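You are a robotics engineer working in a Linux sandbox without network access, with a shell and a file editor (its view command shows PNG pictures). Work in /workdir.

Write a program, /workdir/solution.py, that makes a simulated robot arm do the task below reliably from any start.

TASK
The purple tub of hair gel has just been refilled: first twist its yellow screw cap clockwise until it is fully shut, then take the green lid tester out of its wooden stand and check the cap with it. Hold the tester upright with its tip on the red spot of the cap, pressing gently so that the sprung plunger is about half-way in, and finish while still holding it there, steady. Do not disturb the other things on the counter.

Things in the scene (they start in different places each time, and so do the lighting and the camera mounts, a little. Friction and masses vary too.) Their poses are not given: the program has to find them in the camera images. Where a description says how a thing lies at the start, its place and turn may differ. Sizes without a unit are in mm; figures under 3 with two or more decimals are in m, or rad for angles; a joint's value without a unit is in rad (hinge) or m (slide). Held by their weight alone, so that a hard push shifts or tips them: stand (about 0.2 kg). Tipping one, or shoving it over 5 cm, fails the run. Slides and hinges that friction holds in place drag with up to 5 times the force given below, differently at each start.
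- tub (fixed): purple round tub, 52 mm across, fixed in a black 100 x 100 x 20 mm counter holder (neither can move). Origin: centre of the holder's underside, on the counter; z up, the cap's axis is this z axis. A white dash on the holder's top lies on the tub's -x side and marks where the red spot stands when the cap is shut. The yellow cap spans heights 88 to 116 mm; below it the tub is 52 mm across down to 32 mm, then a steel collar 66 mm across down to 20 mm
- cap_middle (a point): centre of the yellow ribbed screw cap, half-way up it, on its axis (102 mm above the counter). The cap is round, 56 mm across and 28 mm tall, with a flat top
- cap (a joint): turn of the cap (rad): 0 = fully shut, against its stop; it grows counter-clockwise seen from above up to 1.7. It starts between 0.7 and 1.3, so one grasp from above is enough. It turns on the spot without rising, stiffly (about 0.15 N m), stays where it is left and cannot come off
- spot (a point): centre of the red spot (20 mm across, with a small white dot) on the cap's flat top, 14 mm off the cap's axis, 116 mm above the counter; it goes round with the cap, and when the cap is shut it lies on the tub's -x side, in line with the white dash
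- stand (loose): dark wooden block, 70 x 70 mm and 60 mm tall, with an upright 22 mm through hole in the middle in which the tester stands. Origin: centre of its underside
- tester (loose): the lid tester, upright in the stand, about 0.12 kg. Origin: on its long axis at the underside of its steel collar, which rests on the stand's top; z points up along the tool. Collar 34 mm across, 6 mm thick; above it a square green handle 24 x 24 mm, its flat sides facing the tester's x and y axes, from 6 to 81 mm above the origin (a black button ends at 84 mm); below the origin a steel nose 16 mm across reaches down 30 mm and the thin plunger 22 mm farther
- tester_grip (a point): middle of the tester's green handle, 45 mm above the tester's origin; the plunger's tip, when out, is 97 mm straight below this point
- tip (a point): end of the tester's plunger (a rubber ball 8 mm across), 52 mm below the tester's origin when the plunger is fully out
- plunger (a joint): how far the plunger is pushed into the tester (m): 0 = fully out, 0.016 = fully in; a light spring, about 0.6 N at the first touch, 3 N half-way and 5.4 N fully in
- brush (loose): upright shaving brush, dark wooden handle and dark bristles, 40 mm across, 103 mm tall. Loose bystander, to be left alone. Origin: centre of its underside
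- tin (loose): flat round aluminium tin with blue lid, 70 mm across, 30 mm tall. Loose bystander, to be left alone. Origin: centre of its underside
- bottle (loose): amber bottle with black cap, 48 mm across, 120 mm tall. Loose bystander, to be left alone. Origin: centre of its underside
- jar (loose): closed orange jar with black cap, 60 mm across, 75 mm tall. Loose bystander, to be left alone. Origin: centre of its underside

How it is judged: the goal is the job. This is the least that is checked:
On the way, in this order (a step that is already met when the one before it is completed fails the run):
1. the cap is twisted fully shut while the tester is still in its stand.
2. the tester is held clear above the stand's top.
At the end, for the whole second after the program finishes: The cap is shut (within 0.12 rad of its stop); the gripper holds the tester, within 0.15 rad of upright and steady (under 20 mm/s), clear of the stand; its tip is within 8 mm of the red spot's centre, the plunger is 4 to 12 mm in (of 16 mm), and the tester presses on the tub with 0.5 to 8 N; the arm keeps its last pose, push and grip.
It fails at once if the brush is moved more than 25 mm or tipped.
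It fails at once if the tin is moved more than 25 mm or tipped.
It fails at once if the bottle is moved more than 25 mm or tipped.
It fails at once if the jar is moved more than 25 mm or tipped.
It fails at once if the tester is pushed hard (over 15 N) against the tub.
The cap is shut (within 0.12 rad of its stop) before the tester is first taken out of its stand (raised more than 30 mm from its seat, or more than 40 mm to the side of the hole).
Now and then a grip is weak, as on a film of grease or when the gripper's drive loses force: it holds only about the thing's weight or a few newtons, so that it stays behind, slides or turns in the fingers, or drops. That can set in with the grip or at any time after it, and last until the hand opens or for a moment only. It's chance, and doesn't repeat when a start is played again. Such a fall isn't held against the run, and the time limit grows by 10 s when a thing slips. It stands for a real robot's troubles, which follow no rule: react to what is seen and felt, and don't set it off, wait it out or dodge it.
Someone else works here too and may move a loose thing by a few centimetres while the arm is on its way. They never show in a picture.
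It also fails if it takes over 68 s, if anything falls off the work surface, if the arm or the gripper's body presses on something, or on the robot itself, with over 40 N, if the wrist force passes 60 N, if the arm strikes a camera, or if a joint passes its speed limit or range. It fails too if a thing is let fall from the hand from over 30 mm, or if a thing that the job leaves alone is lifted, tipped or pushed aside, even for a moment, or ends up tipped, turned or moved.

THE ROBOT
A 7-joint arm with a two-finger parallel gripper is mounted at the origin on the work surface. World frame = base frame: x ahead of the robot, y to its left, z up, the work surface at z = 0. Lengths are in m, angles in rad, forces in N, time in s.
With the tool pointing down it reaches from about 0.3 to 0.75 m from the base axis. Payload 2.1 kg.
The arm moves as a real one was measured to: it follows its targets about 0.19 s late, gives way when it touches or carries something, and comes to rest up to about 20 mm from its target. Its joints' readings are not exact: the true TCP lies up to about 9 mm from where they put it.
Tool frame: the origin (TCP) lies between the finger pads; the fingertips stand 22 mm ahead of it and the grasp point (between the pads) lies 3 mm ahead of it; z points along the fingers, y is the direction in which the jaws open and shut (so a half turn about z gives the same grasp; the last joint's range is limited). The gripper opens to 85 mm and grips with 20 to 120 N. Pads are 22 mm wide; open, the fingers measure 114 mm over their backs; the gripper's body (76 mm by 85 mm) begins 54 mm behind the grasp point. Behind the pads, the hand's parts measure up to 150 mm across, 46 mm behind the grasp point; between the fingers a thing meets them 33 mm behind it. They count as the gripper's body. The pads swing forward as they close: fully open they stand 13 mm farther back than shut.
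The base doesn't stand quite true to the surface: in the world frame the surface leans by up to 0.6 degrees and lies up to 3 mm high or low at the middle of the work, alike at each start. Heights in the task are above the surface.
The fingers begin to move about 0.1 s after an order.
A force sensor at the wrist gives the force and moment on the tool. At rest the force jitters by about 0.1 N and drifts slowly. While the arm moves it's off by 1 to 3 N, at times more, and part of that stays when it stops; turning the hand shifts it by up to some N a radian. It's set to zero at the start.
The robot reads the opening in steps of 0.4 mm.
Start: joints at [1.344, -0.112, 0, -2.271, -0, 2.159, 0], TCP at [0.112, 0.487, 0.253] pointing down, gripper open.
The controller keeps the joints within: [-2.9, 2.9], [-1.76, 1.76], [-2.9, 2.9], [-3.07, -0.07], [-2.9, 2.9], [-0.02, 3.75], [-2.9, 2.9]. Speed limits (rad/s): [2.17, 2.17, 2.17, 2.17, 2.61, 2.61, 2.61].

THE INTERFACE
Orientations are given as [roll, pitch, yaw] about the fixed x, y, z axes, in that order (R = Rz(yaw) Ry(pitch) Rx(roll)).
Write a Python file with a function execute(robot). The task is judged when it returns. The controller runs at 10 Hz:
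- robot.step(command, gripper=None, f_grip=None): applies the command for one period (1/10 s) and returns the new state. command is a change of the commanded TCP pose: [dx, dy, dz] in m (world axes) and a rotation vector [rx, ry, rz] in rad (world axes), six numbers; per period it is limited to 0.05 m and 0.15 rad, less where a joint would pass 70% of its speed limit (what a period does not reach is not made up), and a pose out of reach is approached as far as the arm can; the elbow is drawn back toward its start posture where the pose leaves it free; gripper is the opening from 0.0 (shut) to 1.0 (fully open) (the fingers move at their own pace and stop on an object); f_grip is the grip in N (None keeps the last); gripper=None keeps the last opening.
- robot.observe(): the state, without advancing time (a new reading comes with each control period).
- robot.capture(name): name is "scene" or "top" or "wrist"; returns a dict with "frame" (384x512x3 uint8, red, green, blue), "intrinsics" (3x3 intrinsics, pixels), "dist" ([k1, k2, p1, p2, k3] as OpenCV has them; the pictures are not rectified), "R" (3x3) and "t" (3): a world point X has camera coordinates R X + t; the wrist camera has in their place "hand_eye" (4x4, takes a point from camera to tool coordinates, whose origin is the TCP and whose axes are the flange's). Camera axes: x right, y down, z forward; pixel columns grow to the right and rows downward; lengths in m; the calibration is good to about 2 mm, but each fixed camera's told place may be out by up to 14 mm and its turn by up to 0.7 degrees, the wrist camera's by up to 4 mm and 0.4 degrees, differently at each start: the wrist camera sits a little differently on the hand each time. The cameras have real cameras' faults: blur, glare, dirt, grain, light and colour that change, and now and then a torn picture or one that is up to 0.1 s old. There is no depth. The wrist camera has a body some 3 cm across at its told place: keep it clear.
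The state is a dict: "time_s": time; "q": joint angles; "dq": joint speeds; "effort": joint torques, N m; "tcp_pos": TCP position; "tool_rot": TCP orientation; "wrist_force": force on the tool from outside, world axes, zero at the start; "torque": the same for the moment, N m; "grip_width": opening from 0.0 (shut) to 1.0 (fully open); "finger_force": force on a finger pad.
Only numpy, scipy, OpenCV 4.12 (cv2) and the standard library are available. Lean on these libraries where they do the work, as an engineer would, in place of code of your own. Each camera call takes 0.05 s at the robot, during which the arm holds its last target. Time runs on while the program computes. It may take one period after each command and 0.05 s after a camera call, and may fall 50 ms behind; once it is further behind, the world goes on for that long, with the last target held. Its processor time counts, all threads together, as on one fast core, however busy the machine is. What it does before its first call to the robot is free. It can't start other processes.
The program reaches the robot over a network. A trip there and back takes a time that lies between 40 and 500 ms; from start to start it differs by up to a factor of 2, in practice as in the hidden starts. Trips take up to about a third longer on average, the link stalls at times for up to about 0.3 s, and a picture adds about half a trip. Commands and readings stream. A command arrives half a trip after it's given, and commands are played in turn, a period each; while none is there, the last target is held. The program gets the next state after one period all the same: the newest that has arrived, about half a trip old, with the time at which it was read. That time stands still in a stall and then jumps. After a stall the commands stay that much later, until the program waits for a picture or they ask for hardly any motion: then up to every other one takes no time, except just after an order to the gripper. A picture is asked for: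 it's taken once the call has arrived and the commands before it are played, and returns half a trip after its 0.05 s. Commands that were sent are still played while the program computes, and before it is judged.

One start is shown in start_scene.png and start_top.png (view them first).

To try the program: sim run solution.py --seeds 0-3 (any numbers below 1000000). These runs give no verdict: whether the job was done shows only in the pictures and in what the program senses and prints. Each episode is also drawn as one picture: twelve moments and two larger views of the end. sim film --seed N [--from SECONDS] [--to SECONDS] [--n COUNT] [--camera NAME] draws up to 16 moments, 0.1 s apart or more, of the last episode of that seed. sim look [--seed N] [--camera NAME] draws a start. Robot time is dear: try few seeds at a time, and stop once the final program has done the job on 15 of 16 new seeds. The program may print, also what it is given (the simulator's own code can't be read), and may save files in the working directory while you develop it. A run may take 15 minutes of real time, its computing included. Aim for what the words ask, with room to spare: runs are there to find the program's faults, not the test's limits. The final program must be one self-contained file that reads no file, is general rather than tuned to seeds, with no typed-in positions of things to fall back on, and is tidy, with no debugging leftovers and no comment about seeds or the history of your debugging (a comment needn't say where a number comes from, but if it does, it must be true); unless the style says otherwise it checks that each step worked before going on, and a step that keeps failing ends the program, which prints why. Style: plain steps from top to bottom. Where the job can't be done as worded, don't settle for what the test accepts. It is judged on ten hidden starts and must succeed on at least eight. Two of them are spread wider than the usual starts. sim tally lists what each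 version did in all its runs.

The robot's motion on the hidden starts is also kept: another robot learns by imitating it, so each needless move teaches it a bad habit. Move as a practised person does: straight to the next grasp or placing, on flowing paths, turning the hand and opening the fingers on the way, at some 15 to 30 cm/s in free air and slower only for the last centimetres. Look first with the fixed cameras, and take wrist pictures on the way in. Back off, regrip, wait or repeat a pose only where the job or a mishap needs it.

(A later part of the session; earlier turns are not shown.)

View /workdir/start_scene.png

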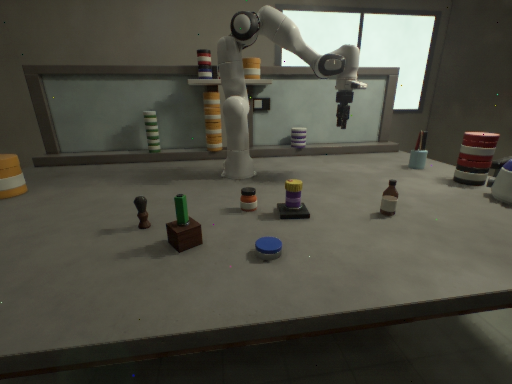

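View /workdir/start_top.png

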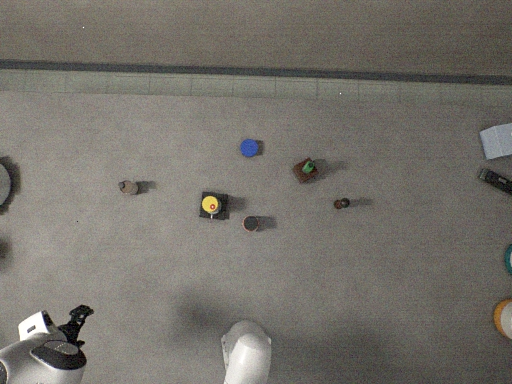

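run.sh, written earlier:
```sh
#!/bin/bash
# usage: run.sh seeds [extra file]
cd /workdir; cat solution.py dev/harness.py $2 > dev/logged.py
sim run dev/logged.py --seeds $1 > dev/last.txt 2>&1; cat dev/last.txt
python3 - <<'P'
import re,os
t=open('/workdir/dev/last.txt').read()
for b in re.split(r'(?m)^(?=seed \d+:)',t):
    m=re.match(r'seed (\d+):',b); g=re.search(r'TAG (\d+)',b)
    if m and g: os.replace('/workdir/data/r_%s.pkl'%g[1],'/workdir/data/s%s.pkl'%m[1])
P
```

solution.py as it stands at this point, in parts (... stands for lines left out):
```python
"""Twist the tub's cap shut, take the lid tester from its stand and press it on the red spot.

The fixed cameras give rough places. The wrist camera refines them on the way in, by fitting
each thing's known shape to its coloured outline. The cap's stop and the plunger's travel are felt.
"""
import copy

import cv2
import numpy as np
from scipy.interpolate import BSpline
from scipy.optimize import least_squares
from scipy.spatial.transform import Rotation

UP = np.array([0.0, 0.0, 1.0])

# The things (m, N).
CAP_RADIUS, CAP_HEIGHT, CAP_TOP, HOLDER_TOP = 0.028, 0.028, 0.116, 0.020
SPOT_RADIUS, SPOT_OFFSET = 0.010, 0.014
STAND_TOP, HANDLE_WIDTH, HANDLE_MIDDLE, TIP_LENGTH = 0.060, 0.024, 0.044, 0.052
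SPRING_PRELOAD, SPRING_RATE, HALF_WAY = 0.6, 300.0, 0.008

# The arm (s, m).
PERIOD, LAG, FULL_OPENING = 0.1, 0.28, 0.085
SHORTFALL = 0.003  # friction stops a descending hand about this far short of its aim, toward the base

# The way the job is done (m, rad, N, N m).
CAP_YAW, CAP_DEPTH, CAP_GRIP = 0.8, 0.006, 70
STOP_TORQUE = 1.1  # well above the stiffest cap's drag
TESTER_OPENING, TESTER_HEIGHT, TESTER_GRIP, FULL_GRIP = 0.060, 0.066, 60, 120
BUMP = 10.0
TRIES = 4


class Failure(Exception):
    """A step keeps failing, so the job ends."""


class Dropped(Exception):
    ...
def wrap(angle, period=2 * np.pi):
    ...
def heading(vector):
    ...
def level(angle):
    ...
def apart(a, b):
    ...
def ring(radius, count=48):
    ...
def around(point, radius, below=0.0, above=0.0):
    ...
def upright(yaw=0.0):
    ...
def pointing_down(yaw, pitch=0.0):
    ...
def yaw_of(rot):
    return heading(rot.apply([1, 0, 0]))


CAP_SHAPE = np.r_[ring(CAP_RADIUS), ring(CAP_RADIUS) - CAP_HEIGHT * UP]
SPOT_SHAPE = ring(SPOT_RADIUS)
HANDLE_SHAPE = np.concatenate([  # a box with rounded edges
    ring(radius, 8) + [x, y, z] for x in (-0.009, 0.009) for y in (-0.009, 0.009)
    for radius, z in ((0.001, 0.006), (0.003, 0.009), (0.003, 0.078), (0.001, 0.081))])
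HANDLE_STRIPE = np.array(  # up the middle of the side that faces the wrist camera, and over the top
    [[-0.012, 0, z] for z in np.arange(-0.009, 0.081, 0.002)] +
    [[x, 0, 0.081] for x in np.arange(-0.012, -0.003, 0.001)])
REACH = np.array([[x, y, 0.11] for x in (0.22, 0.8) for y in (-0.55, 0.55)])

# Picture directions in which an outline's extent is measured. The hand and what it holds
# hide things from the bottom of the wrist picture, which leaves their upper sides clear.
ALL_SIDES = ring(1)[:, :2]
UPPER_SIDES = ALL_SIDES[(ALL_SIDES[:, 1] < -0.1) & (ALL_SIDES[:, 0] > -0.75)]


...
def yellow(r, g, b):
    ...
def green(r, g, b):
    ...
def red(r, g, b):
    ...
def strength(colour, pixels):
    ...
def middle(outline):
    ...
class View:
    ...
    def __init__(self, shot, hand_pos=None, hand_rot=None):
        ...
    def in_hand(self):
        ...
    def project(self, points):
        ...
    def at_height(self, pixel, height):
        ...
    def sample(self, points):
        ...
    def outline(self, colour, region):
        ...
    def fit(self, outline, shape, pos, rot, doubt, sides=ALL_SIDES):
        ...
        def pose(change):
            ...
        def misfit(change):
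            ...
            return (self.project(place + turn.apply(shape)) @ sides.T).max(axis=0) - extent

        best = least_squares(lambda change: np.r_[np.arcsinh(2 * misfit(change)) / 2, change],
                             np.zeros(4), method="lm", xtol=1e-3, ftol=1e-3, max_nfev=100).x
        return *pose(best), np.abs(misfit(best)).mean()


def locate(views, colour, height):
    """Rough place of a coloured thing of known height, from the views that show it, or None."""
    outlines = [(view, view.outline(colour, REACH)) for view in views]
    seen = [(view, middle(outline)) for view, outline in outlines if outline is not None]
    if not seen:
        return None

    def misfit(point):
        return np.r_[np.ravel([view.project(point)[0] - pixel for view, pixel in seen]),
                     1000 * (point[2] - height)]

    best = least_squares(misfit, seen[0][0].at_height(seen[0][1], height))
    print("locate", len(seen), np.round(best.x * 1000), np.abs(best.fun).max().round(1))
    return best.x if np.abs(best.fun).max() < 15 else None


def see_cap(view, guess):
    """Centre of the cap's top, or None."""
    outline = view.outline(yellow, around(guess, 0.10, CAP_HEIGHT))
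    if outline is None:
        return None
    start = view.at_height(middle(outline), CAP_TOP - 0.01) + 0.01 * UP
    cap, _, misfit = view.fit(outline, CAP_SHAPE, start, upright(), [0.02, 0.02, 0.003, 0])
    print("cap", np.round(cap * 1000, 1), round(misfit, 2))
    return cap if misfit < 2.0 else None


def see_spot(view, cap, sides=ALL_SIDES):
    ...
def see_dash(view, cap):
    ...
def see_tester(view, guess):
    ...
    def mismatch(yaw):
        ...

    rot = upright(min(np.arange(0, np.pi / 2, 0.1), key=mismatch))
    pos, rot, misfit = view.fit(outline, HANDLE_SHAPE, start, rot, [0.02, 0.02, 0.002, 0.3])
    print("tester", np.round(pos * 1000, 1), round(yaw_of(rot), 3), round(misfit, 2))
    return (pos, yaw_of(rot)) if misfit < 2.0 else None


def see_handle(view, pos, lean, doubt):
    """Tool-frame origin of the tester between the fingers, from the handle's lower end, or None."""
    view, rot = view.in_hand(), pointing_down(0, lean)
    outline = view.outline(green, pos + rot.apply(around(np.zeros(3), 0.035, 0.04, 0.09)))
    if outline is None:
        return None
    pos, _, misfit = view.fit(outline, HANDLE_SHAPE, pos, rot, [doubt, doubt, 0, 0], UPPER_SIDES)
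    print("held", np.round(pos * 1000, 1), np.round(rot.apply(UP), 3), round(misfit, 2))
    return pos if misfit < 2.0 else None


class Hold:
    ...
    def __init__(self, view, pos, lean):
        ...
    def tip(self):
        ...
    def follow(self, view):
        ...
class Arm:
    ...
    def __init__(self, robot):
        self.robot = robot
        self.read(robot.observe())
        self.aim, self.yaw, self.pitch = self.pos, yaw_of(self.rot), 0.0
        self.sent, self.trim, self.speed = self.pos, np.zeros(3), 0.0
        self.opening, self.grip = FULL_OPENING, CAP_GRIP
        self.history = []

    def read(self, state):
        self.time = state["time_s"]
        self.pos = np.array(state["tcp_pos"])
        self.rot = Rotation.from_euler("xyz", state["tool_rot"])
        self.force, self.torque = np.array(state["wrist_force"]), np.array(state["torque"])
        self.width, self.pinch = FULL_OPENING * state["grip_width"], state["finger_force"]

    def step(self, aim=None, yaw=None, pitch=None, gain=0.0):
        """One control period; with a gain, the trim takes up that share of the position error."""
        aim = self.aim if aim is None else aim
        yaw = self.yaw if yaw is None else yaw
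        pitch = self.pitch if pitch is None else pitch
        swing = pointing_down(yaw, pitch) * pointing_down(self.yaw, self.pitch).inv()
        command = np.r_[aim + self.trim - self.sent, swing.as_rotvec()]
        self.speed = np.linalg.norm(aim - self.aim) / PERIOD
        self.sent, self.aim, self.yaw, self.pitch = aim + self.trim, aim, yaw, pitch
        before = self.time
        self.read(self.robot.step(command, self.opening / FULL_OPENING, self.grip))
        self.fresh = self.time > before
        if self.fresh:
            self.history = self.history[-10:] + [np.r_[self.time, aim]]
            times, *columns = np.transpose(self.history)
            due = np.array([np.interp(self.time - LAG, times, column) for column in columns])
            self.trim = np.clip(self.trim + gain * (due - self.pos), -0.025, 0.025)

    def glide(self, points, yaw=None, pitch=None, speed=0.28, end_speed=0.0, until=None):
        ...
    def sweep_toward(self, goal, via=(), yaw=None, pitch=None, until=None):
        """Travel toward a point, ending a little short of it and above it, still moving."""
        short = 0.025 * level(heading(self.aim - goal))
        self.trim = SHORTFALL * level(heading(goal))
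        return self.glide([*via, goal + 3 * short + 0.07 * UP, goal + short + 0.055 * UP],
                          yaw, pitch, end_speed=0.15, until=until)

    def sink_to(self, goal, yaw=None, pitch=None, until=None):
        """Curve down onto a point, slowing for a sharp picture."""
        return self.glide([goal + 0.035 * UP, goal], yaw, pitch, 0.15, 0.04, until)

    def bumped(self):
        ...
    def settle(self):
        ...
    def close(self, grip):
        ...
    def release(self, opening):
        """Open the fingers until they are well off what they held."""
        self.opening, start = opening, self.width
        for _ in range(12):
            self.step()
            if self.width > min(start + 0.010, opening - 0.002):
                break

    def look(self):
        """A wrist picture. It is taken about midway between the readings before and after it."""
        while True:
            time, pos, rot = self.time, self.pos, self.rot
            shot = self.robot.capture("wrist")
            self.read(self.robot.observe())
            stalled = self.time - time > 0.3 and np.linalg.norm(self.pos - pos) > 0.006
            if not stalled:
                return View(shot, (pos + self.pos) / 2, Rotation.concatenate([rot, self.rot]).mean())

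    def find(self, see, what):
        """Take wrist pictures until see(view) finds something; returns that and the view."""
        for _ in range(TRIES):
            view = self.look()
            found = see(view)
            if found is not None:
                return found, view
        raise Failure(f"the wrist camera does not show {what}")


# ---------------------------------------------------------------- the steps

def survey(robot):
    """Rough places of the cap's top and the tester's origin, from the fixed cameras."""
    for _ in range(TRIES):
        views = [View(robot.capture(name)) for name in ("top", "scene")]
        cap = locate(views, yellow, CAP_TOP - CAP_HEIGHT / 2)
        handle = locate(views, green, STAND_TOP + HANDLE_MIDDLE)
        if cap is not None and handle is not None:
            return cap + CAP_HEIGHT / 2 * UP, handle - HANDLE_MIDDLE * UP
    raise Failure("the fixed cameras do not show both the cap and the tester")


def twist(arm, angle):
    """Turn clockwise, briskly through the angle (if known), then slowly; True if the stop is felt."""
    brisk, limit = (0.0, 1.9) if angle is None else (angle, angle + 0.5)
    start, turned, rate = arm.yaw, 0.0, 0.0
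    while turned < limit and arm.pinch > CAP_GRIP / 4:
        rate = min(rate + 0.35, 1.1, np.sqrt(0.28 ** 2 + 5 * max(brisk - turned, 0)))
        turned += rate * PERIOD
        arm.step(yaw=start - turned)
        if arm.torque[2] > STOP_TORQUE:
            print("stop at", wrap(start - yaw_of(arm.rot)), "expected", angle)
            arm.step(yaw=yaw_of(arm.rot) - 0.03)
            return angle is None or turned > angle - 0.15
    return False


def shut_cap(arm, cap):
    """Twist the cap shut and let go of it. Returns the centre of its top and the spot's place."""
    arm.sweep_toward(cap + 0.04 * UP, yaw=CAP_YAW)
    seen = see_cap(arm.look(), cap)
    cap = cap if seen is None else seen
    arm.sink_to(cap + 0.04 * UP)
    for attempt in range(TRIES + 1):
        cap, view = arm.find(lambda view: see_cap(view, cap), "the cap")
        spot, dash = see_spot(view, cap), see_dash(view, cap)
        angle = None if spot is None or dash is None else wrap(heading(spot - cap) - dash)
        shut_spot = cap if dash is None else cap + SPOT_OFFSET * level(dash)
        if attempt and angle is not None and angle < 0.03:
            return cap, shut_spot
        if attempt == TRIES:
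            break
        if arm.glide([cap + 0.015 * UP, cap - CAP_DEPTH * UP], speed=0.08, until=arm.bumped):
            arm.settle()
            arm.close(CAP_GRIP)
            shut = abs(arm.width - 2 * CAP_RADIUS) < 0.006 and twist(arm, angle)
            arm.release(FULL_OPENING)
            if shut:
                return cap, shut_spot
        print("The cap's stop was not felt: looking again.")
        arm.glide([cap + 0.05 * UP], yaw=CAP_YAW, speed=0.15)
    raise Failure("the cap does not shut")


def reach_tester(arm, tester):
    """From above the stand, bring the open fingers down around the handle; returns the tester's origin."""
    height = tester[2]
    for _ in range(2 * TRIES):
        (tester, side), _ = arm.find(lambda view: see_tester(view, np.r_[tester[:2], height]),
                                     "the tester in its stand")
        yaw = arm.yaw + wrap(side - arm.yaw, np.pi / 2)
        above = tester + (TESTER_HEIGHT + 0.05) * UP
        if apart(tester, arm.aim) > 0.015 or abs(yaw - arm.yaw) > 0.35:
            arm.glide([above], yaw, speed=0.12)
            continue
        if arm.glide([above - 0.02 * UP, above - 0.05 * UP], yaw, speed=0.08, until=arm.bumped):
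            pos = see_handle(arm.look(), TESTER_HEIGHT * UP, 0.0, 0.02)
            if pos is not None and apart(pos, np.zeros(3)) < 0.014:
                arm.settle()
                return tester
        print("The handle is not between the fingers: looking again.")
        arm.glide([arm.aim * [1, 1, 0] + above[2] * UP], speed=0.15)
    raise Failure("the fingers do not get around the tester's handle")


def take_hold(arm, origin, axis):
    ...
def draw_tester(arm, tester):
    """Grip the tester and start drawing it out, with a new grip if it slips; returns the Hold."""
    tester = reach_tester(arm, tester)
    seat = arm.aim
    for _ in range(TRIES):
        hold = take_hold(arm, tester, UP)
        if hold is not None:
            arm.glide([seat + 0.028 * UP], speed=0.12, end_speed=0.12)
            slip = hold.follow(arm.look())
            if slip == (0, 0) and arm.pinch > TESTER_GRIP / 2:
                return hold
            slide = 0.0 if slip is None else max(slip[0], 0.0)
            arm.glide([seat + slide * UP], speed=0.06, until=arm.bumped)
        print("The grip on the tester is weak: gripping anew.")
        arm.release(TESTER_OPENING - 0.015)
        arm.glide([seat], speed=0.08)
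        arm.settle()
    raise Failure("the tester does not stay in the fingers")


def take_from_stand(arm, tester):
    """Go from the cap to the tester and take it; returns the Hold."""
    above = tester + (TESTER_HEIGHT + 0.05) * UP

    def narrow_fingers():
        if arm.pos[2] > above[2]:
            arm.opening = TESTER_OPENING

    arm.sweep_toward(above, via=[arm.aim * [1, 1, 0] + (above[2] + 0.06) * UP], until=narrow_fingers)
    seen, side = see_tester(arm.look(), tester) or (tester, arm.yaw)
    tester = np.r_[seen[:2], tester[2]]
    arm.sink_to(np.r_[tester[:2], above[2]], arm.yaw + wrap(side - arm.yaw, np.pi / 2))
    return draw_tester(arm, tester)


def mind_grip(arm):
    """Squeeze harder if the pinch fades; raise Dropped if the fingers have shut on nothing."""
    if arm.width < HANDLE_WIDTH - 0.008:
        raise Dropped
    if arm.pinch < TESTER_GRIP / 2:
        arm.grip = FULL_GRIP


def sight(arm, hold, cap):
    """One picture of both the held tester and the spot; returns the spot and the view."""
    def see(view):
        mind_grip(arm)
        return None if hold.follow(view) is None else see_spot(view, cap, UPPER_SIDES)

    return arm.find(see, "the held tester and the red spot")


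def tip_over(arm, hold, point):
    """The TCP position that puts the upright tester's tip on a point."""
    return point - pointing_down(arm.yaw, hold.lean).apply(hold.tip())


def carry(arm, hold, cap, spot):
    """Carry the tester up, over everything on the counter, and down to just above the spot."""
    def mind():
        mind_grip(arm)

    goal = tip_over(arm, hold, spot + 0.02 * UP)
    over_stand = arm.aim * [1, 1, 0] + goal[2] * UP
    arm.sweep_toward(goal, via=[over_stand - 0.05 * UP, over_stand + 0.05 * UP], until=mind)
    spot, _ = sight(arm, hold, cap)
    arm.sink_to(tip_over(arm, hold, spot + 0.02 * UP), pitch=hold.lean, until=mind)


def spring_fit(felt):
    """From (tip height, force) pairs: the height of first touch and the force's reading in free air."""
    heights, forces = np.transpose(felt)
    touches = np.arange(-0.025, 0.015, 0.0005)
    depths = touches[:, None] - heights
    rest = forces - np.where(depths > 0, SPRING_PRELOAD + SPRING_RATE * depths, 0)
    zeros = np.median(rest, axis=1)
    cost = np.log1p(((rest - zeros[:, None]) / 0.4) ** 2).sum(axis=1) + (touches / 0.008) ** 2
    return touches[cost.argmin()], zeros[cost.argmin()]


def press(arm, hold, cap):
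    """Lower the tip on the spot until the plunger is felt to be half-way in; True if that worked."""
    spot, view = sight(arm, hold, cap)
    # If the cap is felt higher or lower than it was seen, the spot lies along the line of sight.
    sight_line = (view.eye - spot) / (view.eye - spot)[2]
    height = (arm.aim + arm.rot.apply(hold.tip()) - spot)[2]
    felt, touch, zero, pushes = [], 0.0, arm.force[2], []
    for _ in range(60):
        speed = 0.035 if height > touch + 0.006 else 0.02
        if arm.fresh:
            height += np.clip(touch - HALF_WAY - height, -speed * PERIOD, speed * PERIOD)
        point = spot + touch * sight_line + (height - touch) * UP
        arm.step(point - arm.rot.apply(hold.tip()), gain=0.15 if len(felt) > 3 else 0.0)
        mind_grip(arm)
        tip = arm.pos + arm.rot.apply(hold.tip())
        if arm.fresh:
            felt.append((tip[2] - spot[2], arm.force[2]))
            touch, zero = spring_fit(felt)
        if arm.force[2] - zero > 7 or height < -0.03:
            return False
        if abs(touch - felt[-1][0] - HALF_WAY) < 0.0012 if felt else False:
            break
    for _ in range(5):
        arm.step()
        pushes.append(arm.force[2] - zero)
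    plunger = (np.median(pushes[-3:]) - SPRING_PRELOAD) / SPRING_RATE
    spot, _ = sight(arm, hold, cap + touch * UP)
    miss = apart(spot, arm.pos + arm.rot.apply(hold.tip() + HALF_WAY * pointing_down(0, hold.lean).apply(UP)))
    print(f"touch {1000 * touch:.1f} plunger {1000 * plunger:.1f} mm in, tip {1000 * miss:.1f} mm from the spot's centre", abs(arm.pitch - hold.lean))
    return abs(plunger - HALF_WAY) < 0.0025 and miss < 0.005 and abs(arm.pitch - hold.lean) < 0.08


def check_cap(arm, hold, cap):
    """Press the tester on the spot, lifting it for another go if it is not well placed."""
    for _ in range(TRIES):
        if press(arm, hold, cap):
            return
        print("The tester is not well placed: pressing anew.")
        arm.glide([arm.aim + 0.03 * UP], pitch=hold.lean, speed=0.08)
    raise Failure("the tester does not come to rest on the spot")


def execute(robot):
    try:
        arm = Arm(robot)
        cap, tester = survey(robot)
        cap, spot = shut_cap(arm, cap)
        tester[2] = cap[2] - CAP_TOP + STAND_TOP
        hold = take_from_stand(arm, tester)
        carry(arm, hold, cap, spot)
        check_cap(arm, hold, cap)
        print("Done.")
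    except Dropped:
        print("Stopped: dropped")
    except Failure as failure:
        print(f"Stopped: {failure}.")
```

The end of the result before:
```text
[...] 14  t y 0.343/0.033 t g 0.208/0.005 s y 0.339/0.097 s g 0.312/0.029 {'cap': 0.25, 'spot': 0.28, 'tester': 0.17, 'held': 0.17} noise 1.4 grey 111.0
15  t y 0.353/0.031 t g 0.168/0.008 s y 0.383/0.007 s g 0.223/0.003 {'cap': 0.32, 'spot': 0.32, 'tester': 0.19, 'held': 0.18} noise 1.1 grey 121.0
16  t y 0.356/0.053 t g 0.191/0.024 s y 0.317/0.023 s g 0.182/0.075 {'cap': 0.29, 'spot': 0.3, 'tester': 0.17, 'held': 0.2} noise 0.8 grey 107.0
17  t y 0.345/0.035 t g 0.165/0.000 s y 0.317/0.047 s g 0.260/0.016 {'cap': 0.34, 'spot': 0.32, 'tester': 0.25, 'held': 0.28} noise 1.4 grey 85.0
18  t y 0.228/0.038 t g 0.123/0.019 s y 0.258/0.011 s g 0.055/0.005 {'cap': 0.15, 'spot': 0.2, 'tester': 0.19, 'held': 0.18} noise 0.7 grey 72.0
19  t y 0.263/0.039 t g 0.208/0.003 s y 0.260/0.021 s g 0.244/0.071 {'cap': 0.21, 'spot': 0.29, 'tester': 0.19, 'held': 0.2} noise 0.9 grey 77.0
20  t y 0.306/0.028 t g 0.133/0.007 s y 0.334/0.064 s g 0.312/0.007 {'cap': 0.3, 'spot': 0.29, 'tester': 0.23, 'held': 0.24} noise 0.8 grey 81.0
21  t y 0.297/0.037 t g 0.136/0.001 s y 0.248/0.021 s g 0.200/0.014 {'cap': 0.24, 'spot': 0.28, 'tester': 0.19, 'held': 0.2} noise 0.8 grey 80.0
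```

```bash
cd /workdir; python3 - <<'EOF'
s=open('solution.py').read()
def rep(a,b,n=1):
    global s
    assert s.count(a)>=1,a
    s=s.replace(a,b)
def between(a,b,new):
    global s
    i=s.index(a); j=s.index(b,i) if b else len(s)
    s=s[:i]+new+s[j:]
rep("import BSpline","import BSpline, PchipInterpolator")
rep("PERIOD, LAG, FULL_OPENING = 0.1, 0.28, 0.085","PERIOD, LAG, PICTURE_AGE, FULL_OPENING = 0.1, 0.28, 0.09, 0.085")
rep("BUMP = 10.0\n","PICK_PITCHES = (-0.7, -0.4)  # for a fallen tester, so that the hand need not end up level\nBUMP = 10.0\n")
rep("SPRING_PRELOAD, SPRING_RATE","LYING_HEIGHT, LYING_SLOPE = 0.014, 0.064  # a fallen tester rests on its collar and its handle's end\nSPRING_PRELOAD, SPRING_RATE")
rep("""REACH = np.array([[x, y, 0.11] for x in (0.22, 0.8) for y in (-0.55, 0.55)])
""","""HAND_SHAPE = np.array([  # the half-open hand, in the tool frame
    [x * np.interp(-z, [0.03, 0.05], [0.011, 0.040]),
     y * np.interp(-z, [0.0, 0.045, 0.09], [0.045, 0.065, 0.043]), z]
    for x in (-1, 0, 1) for y in np.linspace(-1, 1, 7) for z in np.arange(-0.2, 0.02, 0.01)])
REACH = np.array([[x, y, 0.11] for x in (0.22, 0.8) for y in (-0.55, 0.55)])
""")
between("def locate(","def see_cap(",'''def locate(views, colour, region, height):
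    """Rough place of a coloured thing of known height, or None. Views that disagree are left out."""
    outlines = [(view, view.outline(colour, region)) for view in views]
    seen = [(view, outline) for view, outline in outlines if outline is not None]
    seen.sort(key=lambda pair: -cv2.contourArea(np.float32(pair[1])))

    def misfit(point):
        return np.r_[np.ravel([view.project(point)[0] - middle(outline) for view, outline in seen]),
                     1000 * (point[2] - height)]

    while seen:
        best = least_squares(misfit, seen[0][0].at_height(middle(seen[0][1]), height))
        print("locate", len(seen), np.round(best.x * 1000), np.abs(best.fun).max().round(1))
        if np.abs(best.fun).max() < 15:
            return best.x
        seen.pop()
    return None


def is_clear(views, points, cap):
    """True if each point looks like bare counter in some view. The cap's known place trues the views."""
    taken = np.ones(len(points), bool)
    for view in views:
        counter = cv2.medianBlur(np.uint8(view.image.clip(0, 255)), 61)
        thing = np.abs(view.image - counter).max(axis=2) > 0.35 * counter.max(axis=2)
        thing = cv2.morphologyEx(np.uint8(thing), cv2.MORPH_CLOSE, np.ones((7, 7), np.uint8))
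        pixels, outline = view.project(points), view.outline(yellow, REACH)
        if outline is not None:
            pixels += middle(outline) - view.project(cap - CAP_HEIGHT / 2 * UP)
        taken &= cv2.remap(thing, np.float32(pixels[None]), None, cv2.INTER_NEAREST)[0] > 0
    print("taken", taken.sum(), len(taken))
    return not taken.any()


''')
rep("def see_handle(",'''def see_fallen(view, guess):
    """Origin and orientation of the tester lying with its handle's middle near a point, or None."""
    outline = view.outline(green, around(guess, 0.10, 0, 0.02))
    if outline is None:
        return None
    flat = np.array([view.at_height(pixel, guess[2] + 0.006)[:2] for pixel in outline])
    box = cv2.boxPoints(cv2.minAreaRect(np.float32(1000 * flat))) / 1000
    centre = np.r_[box.mean(axis=0), guess[2]]
    length = heading(max(box[1] - box[0], box[2] - box[1], key=np.linalg.norm))

    def nose_contrast(yaw):
        along = np.linspace(0.046, 0.070, 13)[:, None, None] * level(yaw)
        across = np.linspace(-0.014, 0.014, 15)[:, None] * level(yaw + np.pi / 2)
        return np.median(view.sample(centre - along + across).mean(axis=2).std(axis=1))

    yaw = max(length, length + np.pi, key=nose_contrast)
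    rot = Rotation.from_euler("yz", [np.pi / 2 + LYING_SLOPE, yaw])
    start = centre - rot.apply(HANDLE_MIDDLE * UP)
    pos, rot, misfit = view.fit(outline, HANDLE_SHAPE, start, rot, [0.02, 0.02, 0.002, 0.2])
    print("fallen", np.round(pos * 1000, 1), round(heading(rot.apply(UP)), 3), round(misfit, 2), nose_contrast(yaw), nose_contrast(yaw + np.pi))
    return (pos, rot.apply(UP)) if misfit < 2.0 else None


def see_handle(''')
rep("""        self.robot = robot
        self.read(robot.observe())
""","""        self.robot, self.time = robot, -np.inf
        self.track, self.aims = deque(maxlen=4), deque(maxlen=10)
        self.read(robot.observe())
""")
rep("        self.history = []\n","")
rep("import copy\n","import copy\nfrom collections import deque\n")
rep("""        self.time = state["time_s"]
""","""        self.fresh, self.time = state["time_s"] > self.time, state["time_s"]
""")
rep("""state["finger_force"]
""","""state["finger_force"]
        if self.fresh:
            self.track.append((self.time, self.pos, self.rot))
""")
between("        before = self.time\n        self.read(self.robot.step","            due = ","""        self.read(self.robot.step(command, self.opening / FULL_OPENING, self.grip))
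        if self.fresh:
            self.aims.append(np.r_[self.time, aim])
            times, *columns = np.transpose(self.aims)
""")
between("    def look(self)","    def find(",'''    def look(self):
        """A wrist picture, placed where the hand was when it was taken; retaken after a stall."""
        while True:
            time, pos = self.time, self.pos
            shot = self.robot.capture("wrist")
            self.read(self.robot.observe())
            if self.time - time < 0.35 or np.linalg.norm(self.pos - pos) < 0.006:
                break
        times, places, rots = zip(*self.track)
        moment = max(self.time - PICTURE_AGE, times[0])
        return View(shot, PchipInterpolator(times, places)(moment),
                    Slerp(times, Rotation.concatenate(rots))(moment))

''')
rep("import Rotation\n","import Rotation, Slerp\n")
rep("goal + 3 * short + 0.07 * UP, goal + short + 0.055 * UP","goal + 3 * short + 0.05 * UP, goal + short + 0.04 * UP")
rep("goal + 0.035 * UP, goal], yaw","goal + 0.025 * UP, goal], yaw")
between("def survey(","def twist(",'''def survey(robot):
    """The fixed cameras' views, and rough places of the cap's top and the tester's origin."""
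    for _ in range(TRIES):
        views = [View(robot.capture(name)) for name in ("top", "scene")]
        cap = locate(views, yellow, REACH, CAP_TOP - CAP_HEIGHT / 2)
        handle = locate(views, green, REACH, STAND_TOP + HANDLE_MIDDLE)
        if cap is not None and handle is not None:
            return views, cap + CAP_HEIGHT / 2 * UP, handle - HANDLE_MIDDLE * UP
    raise Failure("the fixed cameras do not show both the cap and the tester")


''')
between("def shut_cap(","def reach_tester(",'''def shut_cap(arm, cap):
    """Twist the cap shut and let go of it. Returns the centre of its top and the spot's place."""
    arm.sweep_toward(cap + 0.04 * UP, yaw=CAP_YAW)
    seen = see_cap(arm.look(), cap)
    cap = cap if seen is None else seen
    arm.sink_to(cap + 0.04 * UP)
    dash = None
    for attempt in range(TRIES + 1):
        cap, view = arm.find(lambda view: see_cap(view, cap), "the cap")
        spot, dash = see_spot(view, cap), see_dash(view, cap) or dash
        angle = None if spot is None or dash is None else wrap(heading(spot - cap) - dash)
        print("angle", angle)
        shut_spot = cap if dash is None else cap + SPOT_OFFSET * level(dash)
        if attempt > 0 and angle is not None and abs(angle) < 0.03:
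            return cap, shut_spot
        if attempt == TRIES:
            break
        yaw = CAP_YAW if angle is None else max(arm.yaw, angle - 0.6)
        if arm.glide([cap + 0.015 * UP, cap - CAP_DEPTH * UP], yaw, speed=0.08, until=arm.bumped):
            arm.settle()
            arm.close(CAP_GRIP)
            shut = abs(arm.width - 2 * CAP_RADIUS) < 0.006 and twist(arm, angle)
            arm.release(FULL_OPENING)
            if shut:
                return cap, shut_spot
        print("The cap's stop was not felt: looking again.")
        arm.glide([cap + 0.05 * UP], speed=0.15)
        arm.settle()
    raise Failure("the cap does not shut")


''')
rep("arm.glide([seat + 0.028 * UP], speed=0.12, end_speed=0.12)","arm.glide([seat + 0.038 * UP], speed=0.08, end_speed=0.08)")
between("def take_from_stand(","def mind_grip(",'''def take_from_stand(arm, tester):
    """Go up and over to the tester in its stand and take it; returns the Hold."""
    hover = (TESTER_HEIGHT + 0.05) * UP
    arm.sweep_toward(tester + hover, via=[np.r_[arm.aim[:2], tester[2] + 0.17]], pitch=0.0)
    seen, side = see_tester(arm.look(), tester) or (tester, arm.yaw)
    tester = np.r_[seen[:2], tester[2]]
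    arm.opening = TESTER_OPENING
    arm.sink_to(tester + hover, arm.yaw + wrap(side - arm.yaw, np.pi / 2))
    return draw_tester(arm, tester)


def take_from_counter(arm, handle, start_views, cap):
    """Pick up the fallen tester with the hand leaning over its handle; returns the Hold."""
    def grasp_point():
        return origin + 0.055 * axis + 0.013 * UP

    arm.trim = SHORTFALL * level(heading(handle))
    arm.glide([np.r_[arm.aim[:2], 0.23], np.r_[handle[:2], 0.2]], pitch=0.0)
    (origin, axis), _ = arm.find(lambda view: see_fallen(view, handle), "the fallen tester")
    yaw = heading(handle) + wrap(heading(axis) - heading(handle))
    for pitch in PICK_PITCHES:
        hand = grasp_point() + pointing_down(yaw, pitch).apply(HAND_SHAPE)
        if is_clear(start_views, hand[hand[:, 2] < 0.125], cap):
            break
    else:
        raise Failure("the fallen tester lies too close to other things to be picked up")
    back = pointing_down(yaw, pitch).apply(-UP)
    arm.glide([grasp_point() + 0.17 * back + 0.03 * UP], yaw, pitch)
    for _ in range(TRIES):
        arm.glide([grasp_point() + 0.07 * back], speed=0.15)
        arm.settle()
        if (arm.rot * pointing_down(arm.yaw, pitch).inv()).magnitude() > 0.15:
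            raise Failure("the fallen tester lies out of the hand's reach")
        (origin, axis), _ = arm.find(lambda view: see_fallen(view, handle), "the fallen tester")
        yaw += wrap(heading(axis) - yaw, np.pi)
        arm.glide([grasp_point() + 0.04 * back, grasp_point()], yaw, speed=0.06, until=arm.bumped)
        arm.settle()
        hold = take_hold(arm, origin, axis)
        if hold is not None:
            arm.glide([np.r_[arm.aim[:2], 0.15]], end_speed=0.2, until=lambda: mind_grip(arm))
            return hold
        arm.release(TESTER_OPENING)
    raise Failure("the fallen tester does not stay in the fingers")


def take_again(arm, stand, start_views, cap):
    """Find the dropped tester, back in its stand or on the counter, and take it; returns the Hold."""
    arm.opening = TESTER_OPENING
    arm.glide([np.r_[arm.aim[:2], max(arm.aim[2], 0.24)]])
    for _ in range(6):  # it is still rolling
        arm.step()
    views = [arm.look(), View(arm.robot.capture("top")), View(arm.robot.capture("scene"))]
    nearby = around(arm.pos * [1, 1, 0], 0.3, 0, 0.02)
    standing = locate(views[1:], green, around(stand, 0.04, 0, 0.085), STAND_TOP + HANDLE_MIDDLE)
    if standing is not None and apart(standing, stand) < 0.05:
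        return take_from_stand(arm, stand)
    handle = locate(views, green, nearby, cap[2] - CAP_TOP + LYING_HEIGHT)
    if handle is None:
        raise Failure("the dropped tester is not to be seen")
    return take_from_counter(arm, handle, start_views, cap)


''')
between("def sight(","def spring_fit(",'''def sight(arm, hold, cap):
    """Update the hold and find the spot in one and the same picture; returns the spot and the view."""
    def see(view):
        mind_grip(arm)
        return None if hold.follow(view) is None else see_spot(view, cap, UPPER_SIDES)

    return arm.find(see, "the held tester and the red spot")


def carry(arm, hold, spot):
    """Carry the tester up, over everything on the counter, and down to just above the spot."""
    def hover():
        return spot + 0.018 * UP - pointing_down(yaw, hold.lean).apply(hold.tip())

    def follow(view):
        mind_grip(arm)
        return hold.follow(view)

    yaw = arm.yaw
    if abs(hold.lean) > 0.3:  # a leaning hand has most room in its joints when it points sideways
        yaw = heading(spot) + np.copysign(1.3, arm.yaw - heading(arm.aim))
    rise = [np.r_[arm.aim[:2], max(arm.aim[2], hover()[2] + height)] for height in (-0.03, 0.04)]
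    arm.sweep_toward(hover(), rise, yaw, hold.lean, until=lambda: mind_grip(arm))
    arm.find(follow, "the held tester")
    arm.sink_to(hover(), pitch=hold.lean, until=lambda: mind_grip(arm))


''')
between("def press(","def check_cap(",'''def press(arm, hold, cap):
    """Lower the tip on the spot until the plunger is felt to be half-way in; True once it rests there."""
    spot, view = sight(arm, hold, cap)
    # If the cap is felt higher or lower than it was seen, the spot lies along the line of sight.
    sight_line = (view.eye - spot) / (view.eye - spot)[2]
    height = (arm.aim + arm.rot.apply(hold.tip()) - spot)[2]
    felt, touch, zero, depth = [], 0.0, arm.force[2], 0.0
    for _ in range(60):
        stride = PERIOD * (0.035 if height > touch + 0.003 else 0.022)
        height += np.clip(touch - HALF_WAY - height, -stride, stride) if arm.fresh else 0
        point = spot + touch * sight_line + (height - touch) * UP
        arm.step(point - arm.rot.apply(hold.tip()), gain=0.2 if len(felt) > 3 else 0.0)
        mind_grip(arm)
        if not arm.fresh:
            continue
        felt.append(((arm.pos + arm.rot.apply(hold.tip()) - spot)[2], arm.force[2]))
        heights, forces = np.transpose(felt[-4:])
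        if depth < 0.005:
            touch, zero = spring_fit(felt)
        else:  # from the latest readings only, in case the tester slides in the fingers
            touch = np.mean(heights + (forces - zero - SPRING_PRELOAD) / SPRING_RATE)
        depth = touch - heights[-1]
        if forces[-1] - zero > 7 or height < -0.035:
            return False
        if abs(depth - HALF_WAY) < 0.0012 and np.ptp(heights) < 0.0008:
            print("press", len(felt), "touch", round(touch, 4), "depth", round(depth, 4), "trim", arm.trim.round(4))
            return is_well_placed(arm, hold, cap + touch * UP, depth)
    return False


def is_well_placed(arm, hold, cap, depth):
    """Check in a last picture that the tester stands upright on the spot."""
    spot, _ = sight(arm, hold, cap)
    axis = (arm.rot * pointing_down(0, hold.lean)).apply(UP)
    miss, tilt = apart(arm.pos + arm.rot.apply(hold.tip()), spot), np.arccos(min(axis[2], 1))
    print(f"Plunger {1000 * depth:.1f} mm in, tip {1000 * miss:.1f} mm off centre, tilt {tilt:.2f} rad.")
    return miss < 0.0045 and tilt < 0.08


''')
rep("arm.glide([arm.aim + 0.03 * UP], pitch=hold.lean, speed=0.08)","arm.glide([arm.aim + 0.035 * UP], pitch=hold.lean, speed=0.08)\n        arm.settle()")
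between("def execute(",None,'''def do_job(robot):
    arm = Arm(robot)
    views, cap, tester = survey(robot)
    cap, spot = shut_cap(arm, cap)
    tester[2] = cap[2] - CAP_TOP + STAND_TOP
    for drops in range(TRIES):
        try:
            hold = take_again(arm, tester, views, cap) if drops else take_from_stand(arm, tester)
            carry(arm, hold, spot)
            check_cap(arm, hold, cap)
            return
        except Dropped:
            print("The tester slipped out of the fingers.")
    raise Failure("the tester keeps slipping out")


def execute(robot):
    try:
        do_job(robot)
        print("Done: the cap is shut and the tester is held on the spot.")
    except Failure as failure:
        print(f"Stopped: {failure}.")
''')
open('solution.py','w').write(s)
EOF
cat > dev/drop.py <<'EOF'

_step=_Rec.step
def _dstep(s,c,g=None,f=None):
    st=[e[-1] for e in s.log if e[0]=='step'][-1:] 
    if st and 0.2<st[0]['grip_width']<0.32 and st[0]['tcp_pos'][2]>0.24 and s.n==0: s.n=1
    if s.n: s.n+=1
    if 7<=s.n<=9: g=0.36
    return _step(s,c,g,f)
_Rec.step=_dstep
EOF
dev/run.sh 22-23 | grep -v drawn; dev/run.sh 18-21 dev/drop.py | grep -v drawn
```

```text
seed 22: ran (18.8 s, 0.05 s of it while the program computed)
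  peaks (forces smoothed over 0.04 s; joint_speed as a share of its limit): {'wrist_N': 9.51, 'joint_speed': 0.42}
  printed:
    0.0 locate 2 [532. -82. 102.] 2.3
    0.0 locate 2 [490.  50. 104.] 1.6
    3.2 cap [548.2 -87.3 114. ] 0.64
    3.8 cap [543.4 -83.3 116.7] 0.86
    3.8 spot [531.9 -93.6 116.7] 0.43
    3.8 angle 0.7988118606905532
    4.6 settled 2 [ 0.2 -0.1  5.9]
    5.2 closed 0.0546 77
    7.1 stop at 0.9167366073150891 expected 0.7988118606905532
    9.2 tester [499.6  36.1  60. ] 0.358 0.6
    9.9 tester [502.5  45.1  60.2] 0.36 0.56
    10.8 held [-4.1 -2.  66. ] [ 0. -0. -1.] 0.35
    10.9 settled 1 [ 1.2 -1.1  2.2]
    11.5 closed 0.0231 59
    11.7 held [-0.  -0.4 65.5] [-0.018 -0.    -1.   ] 0.14
    11.7 The grip on the tester is weak: gripping anew.
    12.1 settled 0 [ 1.5 -1.  -0.6]
    12.6 closed 0.0231 59
    12.7 held [ 0.1 -0.3 65.7] [-0.017 -0.    -1.   ] 0.15
    13.4 follow 0.0 0.0 0.997 0.997
    13.4 held [-0.1 -0.3 65.7] [-0.017 -0.    -1.   ] 0.12
    14.6 follow 0.0 0.0 0.97 0.97
    14.6 held [-0.4 -0.  65.7] [-0.017 -0.    -1.   ] 0.33
    15.1 follow 0.0 0.0 0.959 0.959
    15.1 held [-0.6  0.  65.7] [-0.017 -0.    -1.   ] 0.26
    15.1 spot [530.4 -86.  116.7] 0.11
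    17.2 press 21 touch 0.0006 depth 0.0073 trim [ 0.0017 -0.0033 -0.0044]
    17.4 follow -0.002 0.0 0.965 0.943
    17.4 held [-0.5  0.2 65.7] [-0.017 -0.    -1.   ] 0.34
    17.4 spot [530.2 -86.3 117.3] 0.17
    17.4 Plunger 7.3 mm in, tip 1.1 mm off centre, tilt 0.02 rad.
    17.4 Done: the cap is shut and the tester is held on the spot.
    TAG 65792
seed 23: ran (27.53 s, 0.22 s of it while the program computed)
  peaks (forces smoothed over 0.04 s; joint_speed as a share of its limit): {'wrist_N': 14.99, 'joint_speed': 0.41}
  printed:
    0.0 locate 2 [549. 246. 102.] 1.1
    0.0 locate 2 [ 467. -141.  104.] 2.7
    2.5 cap [554.7 251.3 115.4] 0.7
    3.0 cap [555.7 247.5 116.2] 0.52
    3.0 spot [540.4 244.9 116.2] 0.41
    3.0 angle 0.8687956028130088
    3.8 settled 2 [-0.2 -0.8  3.1]
    4.3 closed 0.0542 82
    6.1 stop at 0.9928557122589563 expected 0.8687956028130088
    8.7 tester [ 481.2 -143.7   59.2] 0.665 0.42
    9.6 tester [ 478.7 -149.4   60.6] 0.702 0.39
    10.5 held [-6.  -2.2 66. ] [ 0. -0. -1.] 0.38
    10.6 settled 1 [ 0.6 -1.7  2.1]
    11.2 closed 0.0235 58
    11.4 held [-3.  -0.9 65.9] [-0.008 -0.    -1.   ] 0.37
    12.0 follow 0.0 0.0 0.997 0.997
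    12.0 held [-2.9 -0.7 65.9] [-0.008 -0.    -1.   ] 0.54
    14.5 follow 0.0 0.0 0.944 0.944
    14.5 held [-2.4 -0.4 65.9] [-0.008 -0.    -1.   ] 0.45
    15.0 follow 0.002 0.03 0.952 0.931
    15.0 held [-2.3 -0.4 65.9] [-0.008 -0.    -1.   ] 0.42
    15.0 spot [548.8 248.6 116.2] 0.08
    17.3 press 22 touch -0.001 depth 0.0079 trim [ 0.0121  0.0038 -0.0003]
    17.4 follow 0.002 0.03 0.951 0.915
    17.4 held [-2.6 -0.4 65.9] [-0.008 -0.    -1.   ] 0.47
    17.4 spot [545.7 251.2 115.2] 0.15
    17.4 Plunger 7.9 mm in, tip 5.2 mm off centre, tilt 0.03 rad.
    17.4 The tester is not well placed: pressing anew.
    19.5 settled 14 [-0.   1.5  8.1]
    19.8 follow 0.0 0.0 0.931 0.931
    19.8 held [-2.3 -0.1 65.9] [-0.008 -0.    -1.   ] 0.54
    19.8 spot [547.5 251.  116.2] 0.11
    21.9 press 21 touch -0.0017 depth 0.0074 trim [0.0114 0.0079 0.0006]
    22.1 follow 0.002 0.03 0.928 0.905
    22.1 held [-2.3 -0.1 65.9] [-0.008 -0.    -1.   ] 0.57
    22.1 spot [545.3 250.9 114.4] 0.28
    22.1 Plunger 7.4 mm in, tip 5.3 mm off centre, tilt 0.03 rad.
    22.1 The tester is not well placed: pressing anew.
    24.0 settled 13 [1.6 0.8 3.9]
    24.2 follow 0.002 0.0 0.932 0.91
    24.2 held [-2.2 -0.  65.9] [-0.008 -0.    -1.   ] 0.5
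    24.2 spot [546.7 251.  116.2] 0.1
    26.0 press 18 touch -0.0018 depth 0.0068 trim [0.0111 0.008  0.0006]
    26.1 follow 0.002 0.03 0.931 0.898
    26.1 held [-2.3  0.  65.9] [-0.008 -0.    -1.   ] 0.59
    26.1 spot [545.7 251.1 114.3] 0.25
    26.1 Plunger 6.8 mm in, tip 0.6 mm off centre, tilt 0.03 rad.
    26.1 Done: the cap is shut and the tester is held on the spot.
    TAG 07270
2 run
seed 18: ran (35.16 s, 0.08 s of it while the program computed)
  peaks (forces smoothed over 0.04 s; joint_speed as a share of its limit): {'wrist_N': 10.2, 'joint_speed': 0.54}
  printed:
    0.0 locate 2 [ 657. -260.  102.] 1.1
    0.0 locate 1 [605. 129. 104.] 0.0
    4.1 cap [ 658.1 -270.9  115.5] 0.52
    4.7 cap [ 655.8 -269.2  123.8] 0.78
    4.7 spot [ 641.1 -272.   123.8] 0.59
    4.7 angle 1.129519539238677
    5.5 settled 2 [0.5 1.4 0.8]
    6.0 closed 0.0546 80
    8.0 stop at 1.228149572034507 expected 1.129519539238677
    10.5 tester [611.8 113.7  66.9] 0.647 0.78
    11.2 tester [609.7 116.1  65.1] 0.67 0.54
    12.2 held [-3.2 -0.4 66. ] [ 0. -0. -1.] 0.28
    12.2 settled 0 [ 1.7 -0.3  3.8]
    12.8 closed 0.0231 60
    12.9 held [-0.4 -0.6 64.9] [-0.01 -0.   -1.  ] 0.11
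    13.7 follow 0.0 0.0 0.998 0.998
    13.7 held [-0.7 -0.7 64.9] [-0.01 -0.   -1.  ] 0.1
    15.7 The tester slipped out of the fingers.
    16.6 locate 3 [ 541. -214.   21.] 3.1
    18.2 fallen [ 581.5 -193.3   20.7] -2.451 0.53 19.805378 2.1766121
    18.2 taken 0 294
    21.8 settled 5 [-2.7  3.4 -1.9]
    21.9 fallen [ 568.6 -189.    19. ] -2.469 0.5 8.231344 4.2955337
    23.3 settled 2 [-3.2  0.3  3.7]
    23.9 closed 0.0228 61
    24.1 held [-37.7  -0.7  43.8] [ 0.808 -0.    -0.589] 0.16
    27.0 follow -0.002 -0.12 0.838 0.556
    27.0 held [-31.   -1.2  46.7] [ 0.732 -0.    -0.681] 3.32
    27.2 follow 0.008 -0.24 0.816 0.663
    27.2 held [-31.6  -0.3  57.6] [ 0.645 -0.    -0.764] 0.5
    27.8 follow 0.012 -0.24 0.955 0.648
    27.8 held [-22.9  -0.2  74.2] [ 0.445 -0.    -0.895] 0.95
    27.8 spot [ 651.1 -267.7  123.8] 0.1
    31.5 The tester is not well placed: pressing anew.
    33.1 settled 11 [ 2.6  0.2 -5.2]
    33.4 follow -0.004 0.09 0.971 0.954
    33.4 held [-23.6   0.   74.2] [ 0.445 -0.    -0.895] 1.89
    33.5 follow -0.006 0.09 0.972 0.963
    33.5 held [-24.2   0.2  74.2] [ 0.445 -0.    -0.895] 1.47
    33.7 follow -0.006 0.09 0.971 0.967
    33.7 held [-24.7   0.6  74.2] [ 0.445 -0.    -0.895] 1.11
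    33.8 follow -0.006 0.06 0.968 0.961
    33.8 held [-25.1   0.9  74.2] [ 0.445 -0.    -0.895] 0.82
    33.8 Stopped: the wrist camera does not show the held tester and the red spot.
    TAG 58151
seed 19: ran (46.15 s)
  peaks (forces smoothed over 0.04 s; joint_speed as a share of its limit): {'wrist_N': 17.27, 'joint_speed': 0.57}
  printed:
    0.0 locate 2 [ 495. -238.  103.] 3.9
    0.0 locate 2 [509. 330. 105.] 2.0
    3.8 cap [ 496.6 -255.8  114.3] 0.93
    4.4 cap [ 493.7 -252.   114.9] 0.8
    4.4 spot [ 481.2 -260.6  114.9] 0.15
    4.4 angle 0.9542484625296481
    5.2 settled 2 [-0.4  0.1  4.4]
    5.7 closed 0.0546 82
    7.6 stop at 1.0822266495999084 expected 0.9542484625296481
    10.7 tester [520.6 318.6  58.3] 1.416 0.32
    11.2 tester [520.3 321.1  58.5] 1.483 0.28
    12.2 held [-1.  -0.4 66. ] [ 0. -0. -1.] 0.48
    12.2 settled 0 [-0.7  1.7 -0.1]
    12.7 closed 0.0231 59
    12.8 held [-0.9  1.8 64.3] [-0.016 -0.    -1.   ] 0.12
    13.5 follow 0.0 0.0 0.996 0.996
    13.5 held [-0.9  1.8 64.3] [-0.016 -0.    -1.   ] 0.12
    15.6 The tester slipped out of the fingers.
    16.8 locate 2 [472. -98.  14.] 3.7
    18.1 fallen [499.6 -63.6  18.1] -2.154 0.28 23.786148 1.6071013
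    18.1 taken 0 301
    22.2 settled 5 [-2.9  2.9 -0.9]
    22.4 fallen [489.6 -56.6  15.7] -2.173 0.32 16.419973 11.376818
    23.9 settled 2 [-1.7 -0.2  4.6]
    24.5 closed 0.0228 61
    24.6 held [-35.9   0.8  44.1] [ 0.805 -0.    -0.593] 0.32
    27.6 follow -0.004 0.21 0.729 0.673
    27.6 held [-34.8   1.2  44.1] [ 0.805 -0.    -0.593] 1.04
    28.3 follow 0.0 0.0 0.759 0.759
    28.3 held [-34.7   1.   44.1] [ 0.805 -0.    -0.593] 0.35
    28.3 spot [ 478.9 -252.8  114.9] 0.08
    30.3 press 20 touch 0.0082 depth 0.0068 trim [ 0.007   0.0041 -0.0038]
    30.4 follow 0.0 -0.09 0.752 0.704
    30.4 held [-34.2   1.3  44.1] [ 0.805 -0.    -0.593] 0.27
    30.4 spot [ 480.5 -242.9  123.1] 0.11
    30.4 Plunger 6.8 mm in, tip 5.1 mm off centre, tilt 0.03 rad.
    30.4 The tester is not well placed: pressing anew.
    32.3 settled 13 [ 3.2 -1.1  3.3]
    32.5 follow 0.0 -0.03 0.788 0.784
    32.5 held [-33.9   1.3  44.1] [ 0.805 -0.    -0.593] 0.52
    32.5 spot [ 478.8 -251.5  114.9] 0.08
    34.4 press 19 touch 0.008 depth 0.0079 trim [ 0.0121 -0.0006 -0.0022]
    34.5 follow 0.0 -0.03 0.841 0.833
    34.5 held [-34.    0.9  44.1] [ 0.805 -0.    -0.593] 0.77
    34.5 spot [ 480.1 -243.4  122.9] 0.13
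    34.5 Plunger 7.9 mm in, tip 6.3 mm off centre, tilt 0.02 rad.
    34.5 The tester is not well placed: pressing anew.
    36.4 settled 13 [ 2.2 -1.   3.8]
    36.6 follow -0.004 0.18 0.73 0.689
    36.6 held [-33.5   1.5  44.1] [ 0.805 -0.    -0.593] 0.54
    36.6 spot [ 479.2 -251.4  114.9] 0.06
    38.7 press 21 touch 0.0085 depth 0.0086 trim [ 0.012   0.0009 -0.0038]
    38.9 follow 0.002 -0.12 0.797 0.764
    38.9 held [-33.6   1.2  44.1] [ 0.805 -0.    -0.593] 0.45
    38.9 spot [ 480.1 -242.5  123.4] 0.24
    38.9 Plunger 8.6 mm in, tip 10.6 mm off centre, tilt 0.02 rad.
    38.9 The tester is not well placed: pressing anew.
    40.7 settled 12 [ 4.1 -1.6  2.7]
    40.8 follow 0.0 0.06 0.76 0.746
    40.8 held [-34.    1.   44.1] [ 0.805 -0.    -0.593] 0.57
    40.8 spot [ 479.  -251.5  114.9] 0.06
    42.8 press 20 touch 0.0093 depth 0.0089 trim [ 0.0123  0.0012 -0.0027]
    43.0 follow 0.0 0.0 0.74 0.74
    43.0 held [-33.6   1.   44.1] [ 0.805 -0.    -0.593] 0.21
    43.0 spot [ 480.6 -241.6  124.2] 0.2
    43.0 Plunger 8.9 mm in, tip 10.0 mm off centre, tilt 0.02 rad.
    43.0 The tester is not well placed: pressing anew.
    44.8 settled 12 [ 3.6 -1.5  2.3]
    44.8 Stopped: the tester does not come to rest on the spot.
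    TAG 86012
seed 20: ran (29.09 s, 0.12 s of it while the program computed)
  peaks (forces smoothed over 0.04 s; joint_speed as a share of its limit): {'wrist_N': 11.61, 'joint_speed': 0.58}
  printed:
    0.0 locate 2 [ 453. -240.  102.] 2.2
    0.0 locate 2 [566.  98. 104.] 0.9
    3.6 cap [ 462.4 -235.2  117.8] 1.05
    4.2 cap [ 459.8 -235.3  121.5] 0.78
    4.2 spot [ 446.4 -242.7  121.5] 0.51
    4.2 angle 0.68069479508718
    5.0 settled 2 [-0.6  0.3  5.5]
    5.5 closed 0.0542 77
    7.1 stop at 0.7616607547577185 expected 0.68069479508718
    9.8 tester [572.4  93.5  63. ] 0.357 1.08
    10.4 tester [574.6  98.7  64.8] 0.329 0.5
    11.2 held [-2.8  0.2 66. ] [ 0. -0. -1.] 0.26
    11.2 settled 0 [-0.9  1.1  5.5]
    11.8 closed 0.0231 60
    11.9 held [ 0.1  0.2 64.4] [-0.017 -0.    -1.   ] 0.1
    12.6 follow 0.0 0.0 0.999 0.999
    12.6 held [ 0.1  0.1 64.4] [-0.017 -0.    -1.   ] 0.11
    14.4 The tester slipped out of the fingers.
    15.3 locate 3 [ 646. -278.   20.] 4.2
    17.1 fallen [ 641.9 -245.9   23.4] -1.462 0.24 43.7226 2.061346
    17.1 taken 2 287
    17.1 taken 0 245
    22.0 settled 14 [1.2 0.2 4.1]
    22.1 fallen [ 639.5 -245.2   24.5] -1.466 0.22 35.202496 2.068748
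    23.6 settled 2 [ 1.  -3.8  4.4]
    24.3 closed 0.0228 59
    24.6 held [-51.4  -3.3  31.7] [ 0.953 -0.    -0.304] 0.38
    27.4 follow -0.002 0.15 0.981 0.973
    27.4 held [-50.5  -3.6  31.7] [ 0.953 -0.    -0.304] 5.12
    27.5 follow -0.002 0.15 0.97 0.96
    27.5 held [-50.8  -3.7  31.7] [ 0.953 -0.    -0.304] 8.14
    27.6 follow -0.002 0.15 0.973 0.957
    27.6 held [-50.8  -3.7  31.7] [ 0.953 -0.    -0.304] 8.6
    27.8 follow -0.002 0.15 0.966 0.956
    27.8 held [-50.9  -3.7  31.7] [ 0.953 -0.    -0.304] 8.88
    27.8 Stopped: the wrist camera does not show the held tester.
    TAG 19312
seed 21: ran (15.77 s)
  peaks (forces smoothed over 0.04 s; joint_speed as a share of its limit): {'wrist_N': 14.08, 'joint_speed': 0.41}
  printed:
    0.0 locate 2 [522.  86. 103.] 3.3
    0.0 locate 2 [ 483. -200.  105.] 2.6
    2.9 cap [525.2  78.9 114.1] 0.6
    3.6 cap [522.7  80.7 115.3] 0.96
    3.6 spot [507.8  81.7 115.3] 0.33
    3.6 angle 0.8369077394319198
    4.5 settled 3 [ 0.3 -0.2  1.3]
    5.1 closed 0.0546 81
    6.5 stop at 0.8434438672028612 expected 0.8369077394319198
    8.6 tester [ 482.6 -211.3   57.3] 0.166 0.31
    9.3 tester [ 483.6 -206.3   60.2] 0.243 0.62
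    10.6 held [-1.7 -1.2 66. ] [ 0. -0. -1.] 0.33
    10.6 settled 0 [ 0.6 -1.6  2.2]
    11.2 closed 0.0231 60
    11.4 held [-0.5  0.1 67.1] [-0.024 -0.    -1.   ] 0.16
    12.1 follow 0.0 0.0 0.993 0.993
    12.1 held [-0.5 -0.  67.1] [-0.024 -0.    -1.   ] 0.16
    13.9 follow -0.016 -0.09 0.588 -0.571
    14.1 follow 0.038 0.18 0.699 0.452
    14.1 held [-18.5   0.2 103.5] [ 0.155 -0.    -0.988] 7.55
    14.2 follow -0.012 -0.15 0.602 0.42
    14.4 follow 0.014 -0.24 0.597 0.429
    14.4 Stopped: the wrist camera does not show the held tester.
    TAG 75307
4 run
```

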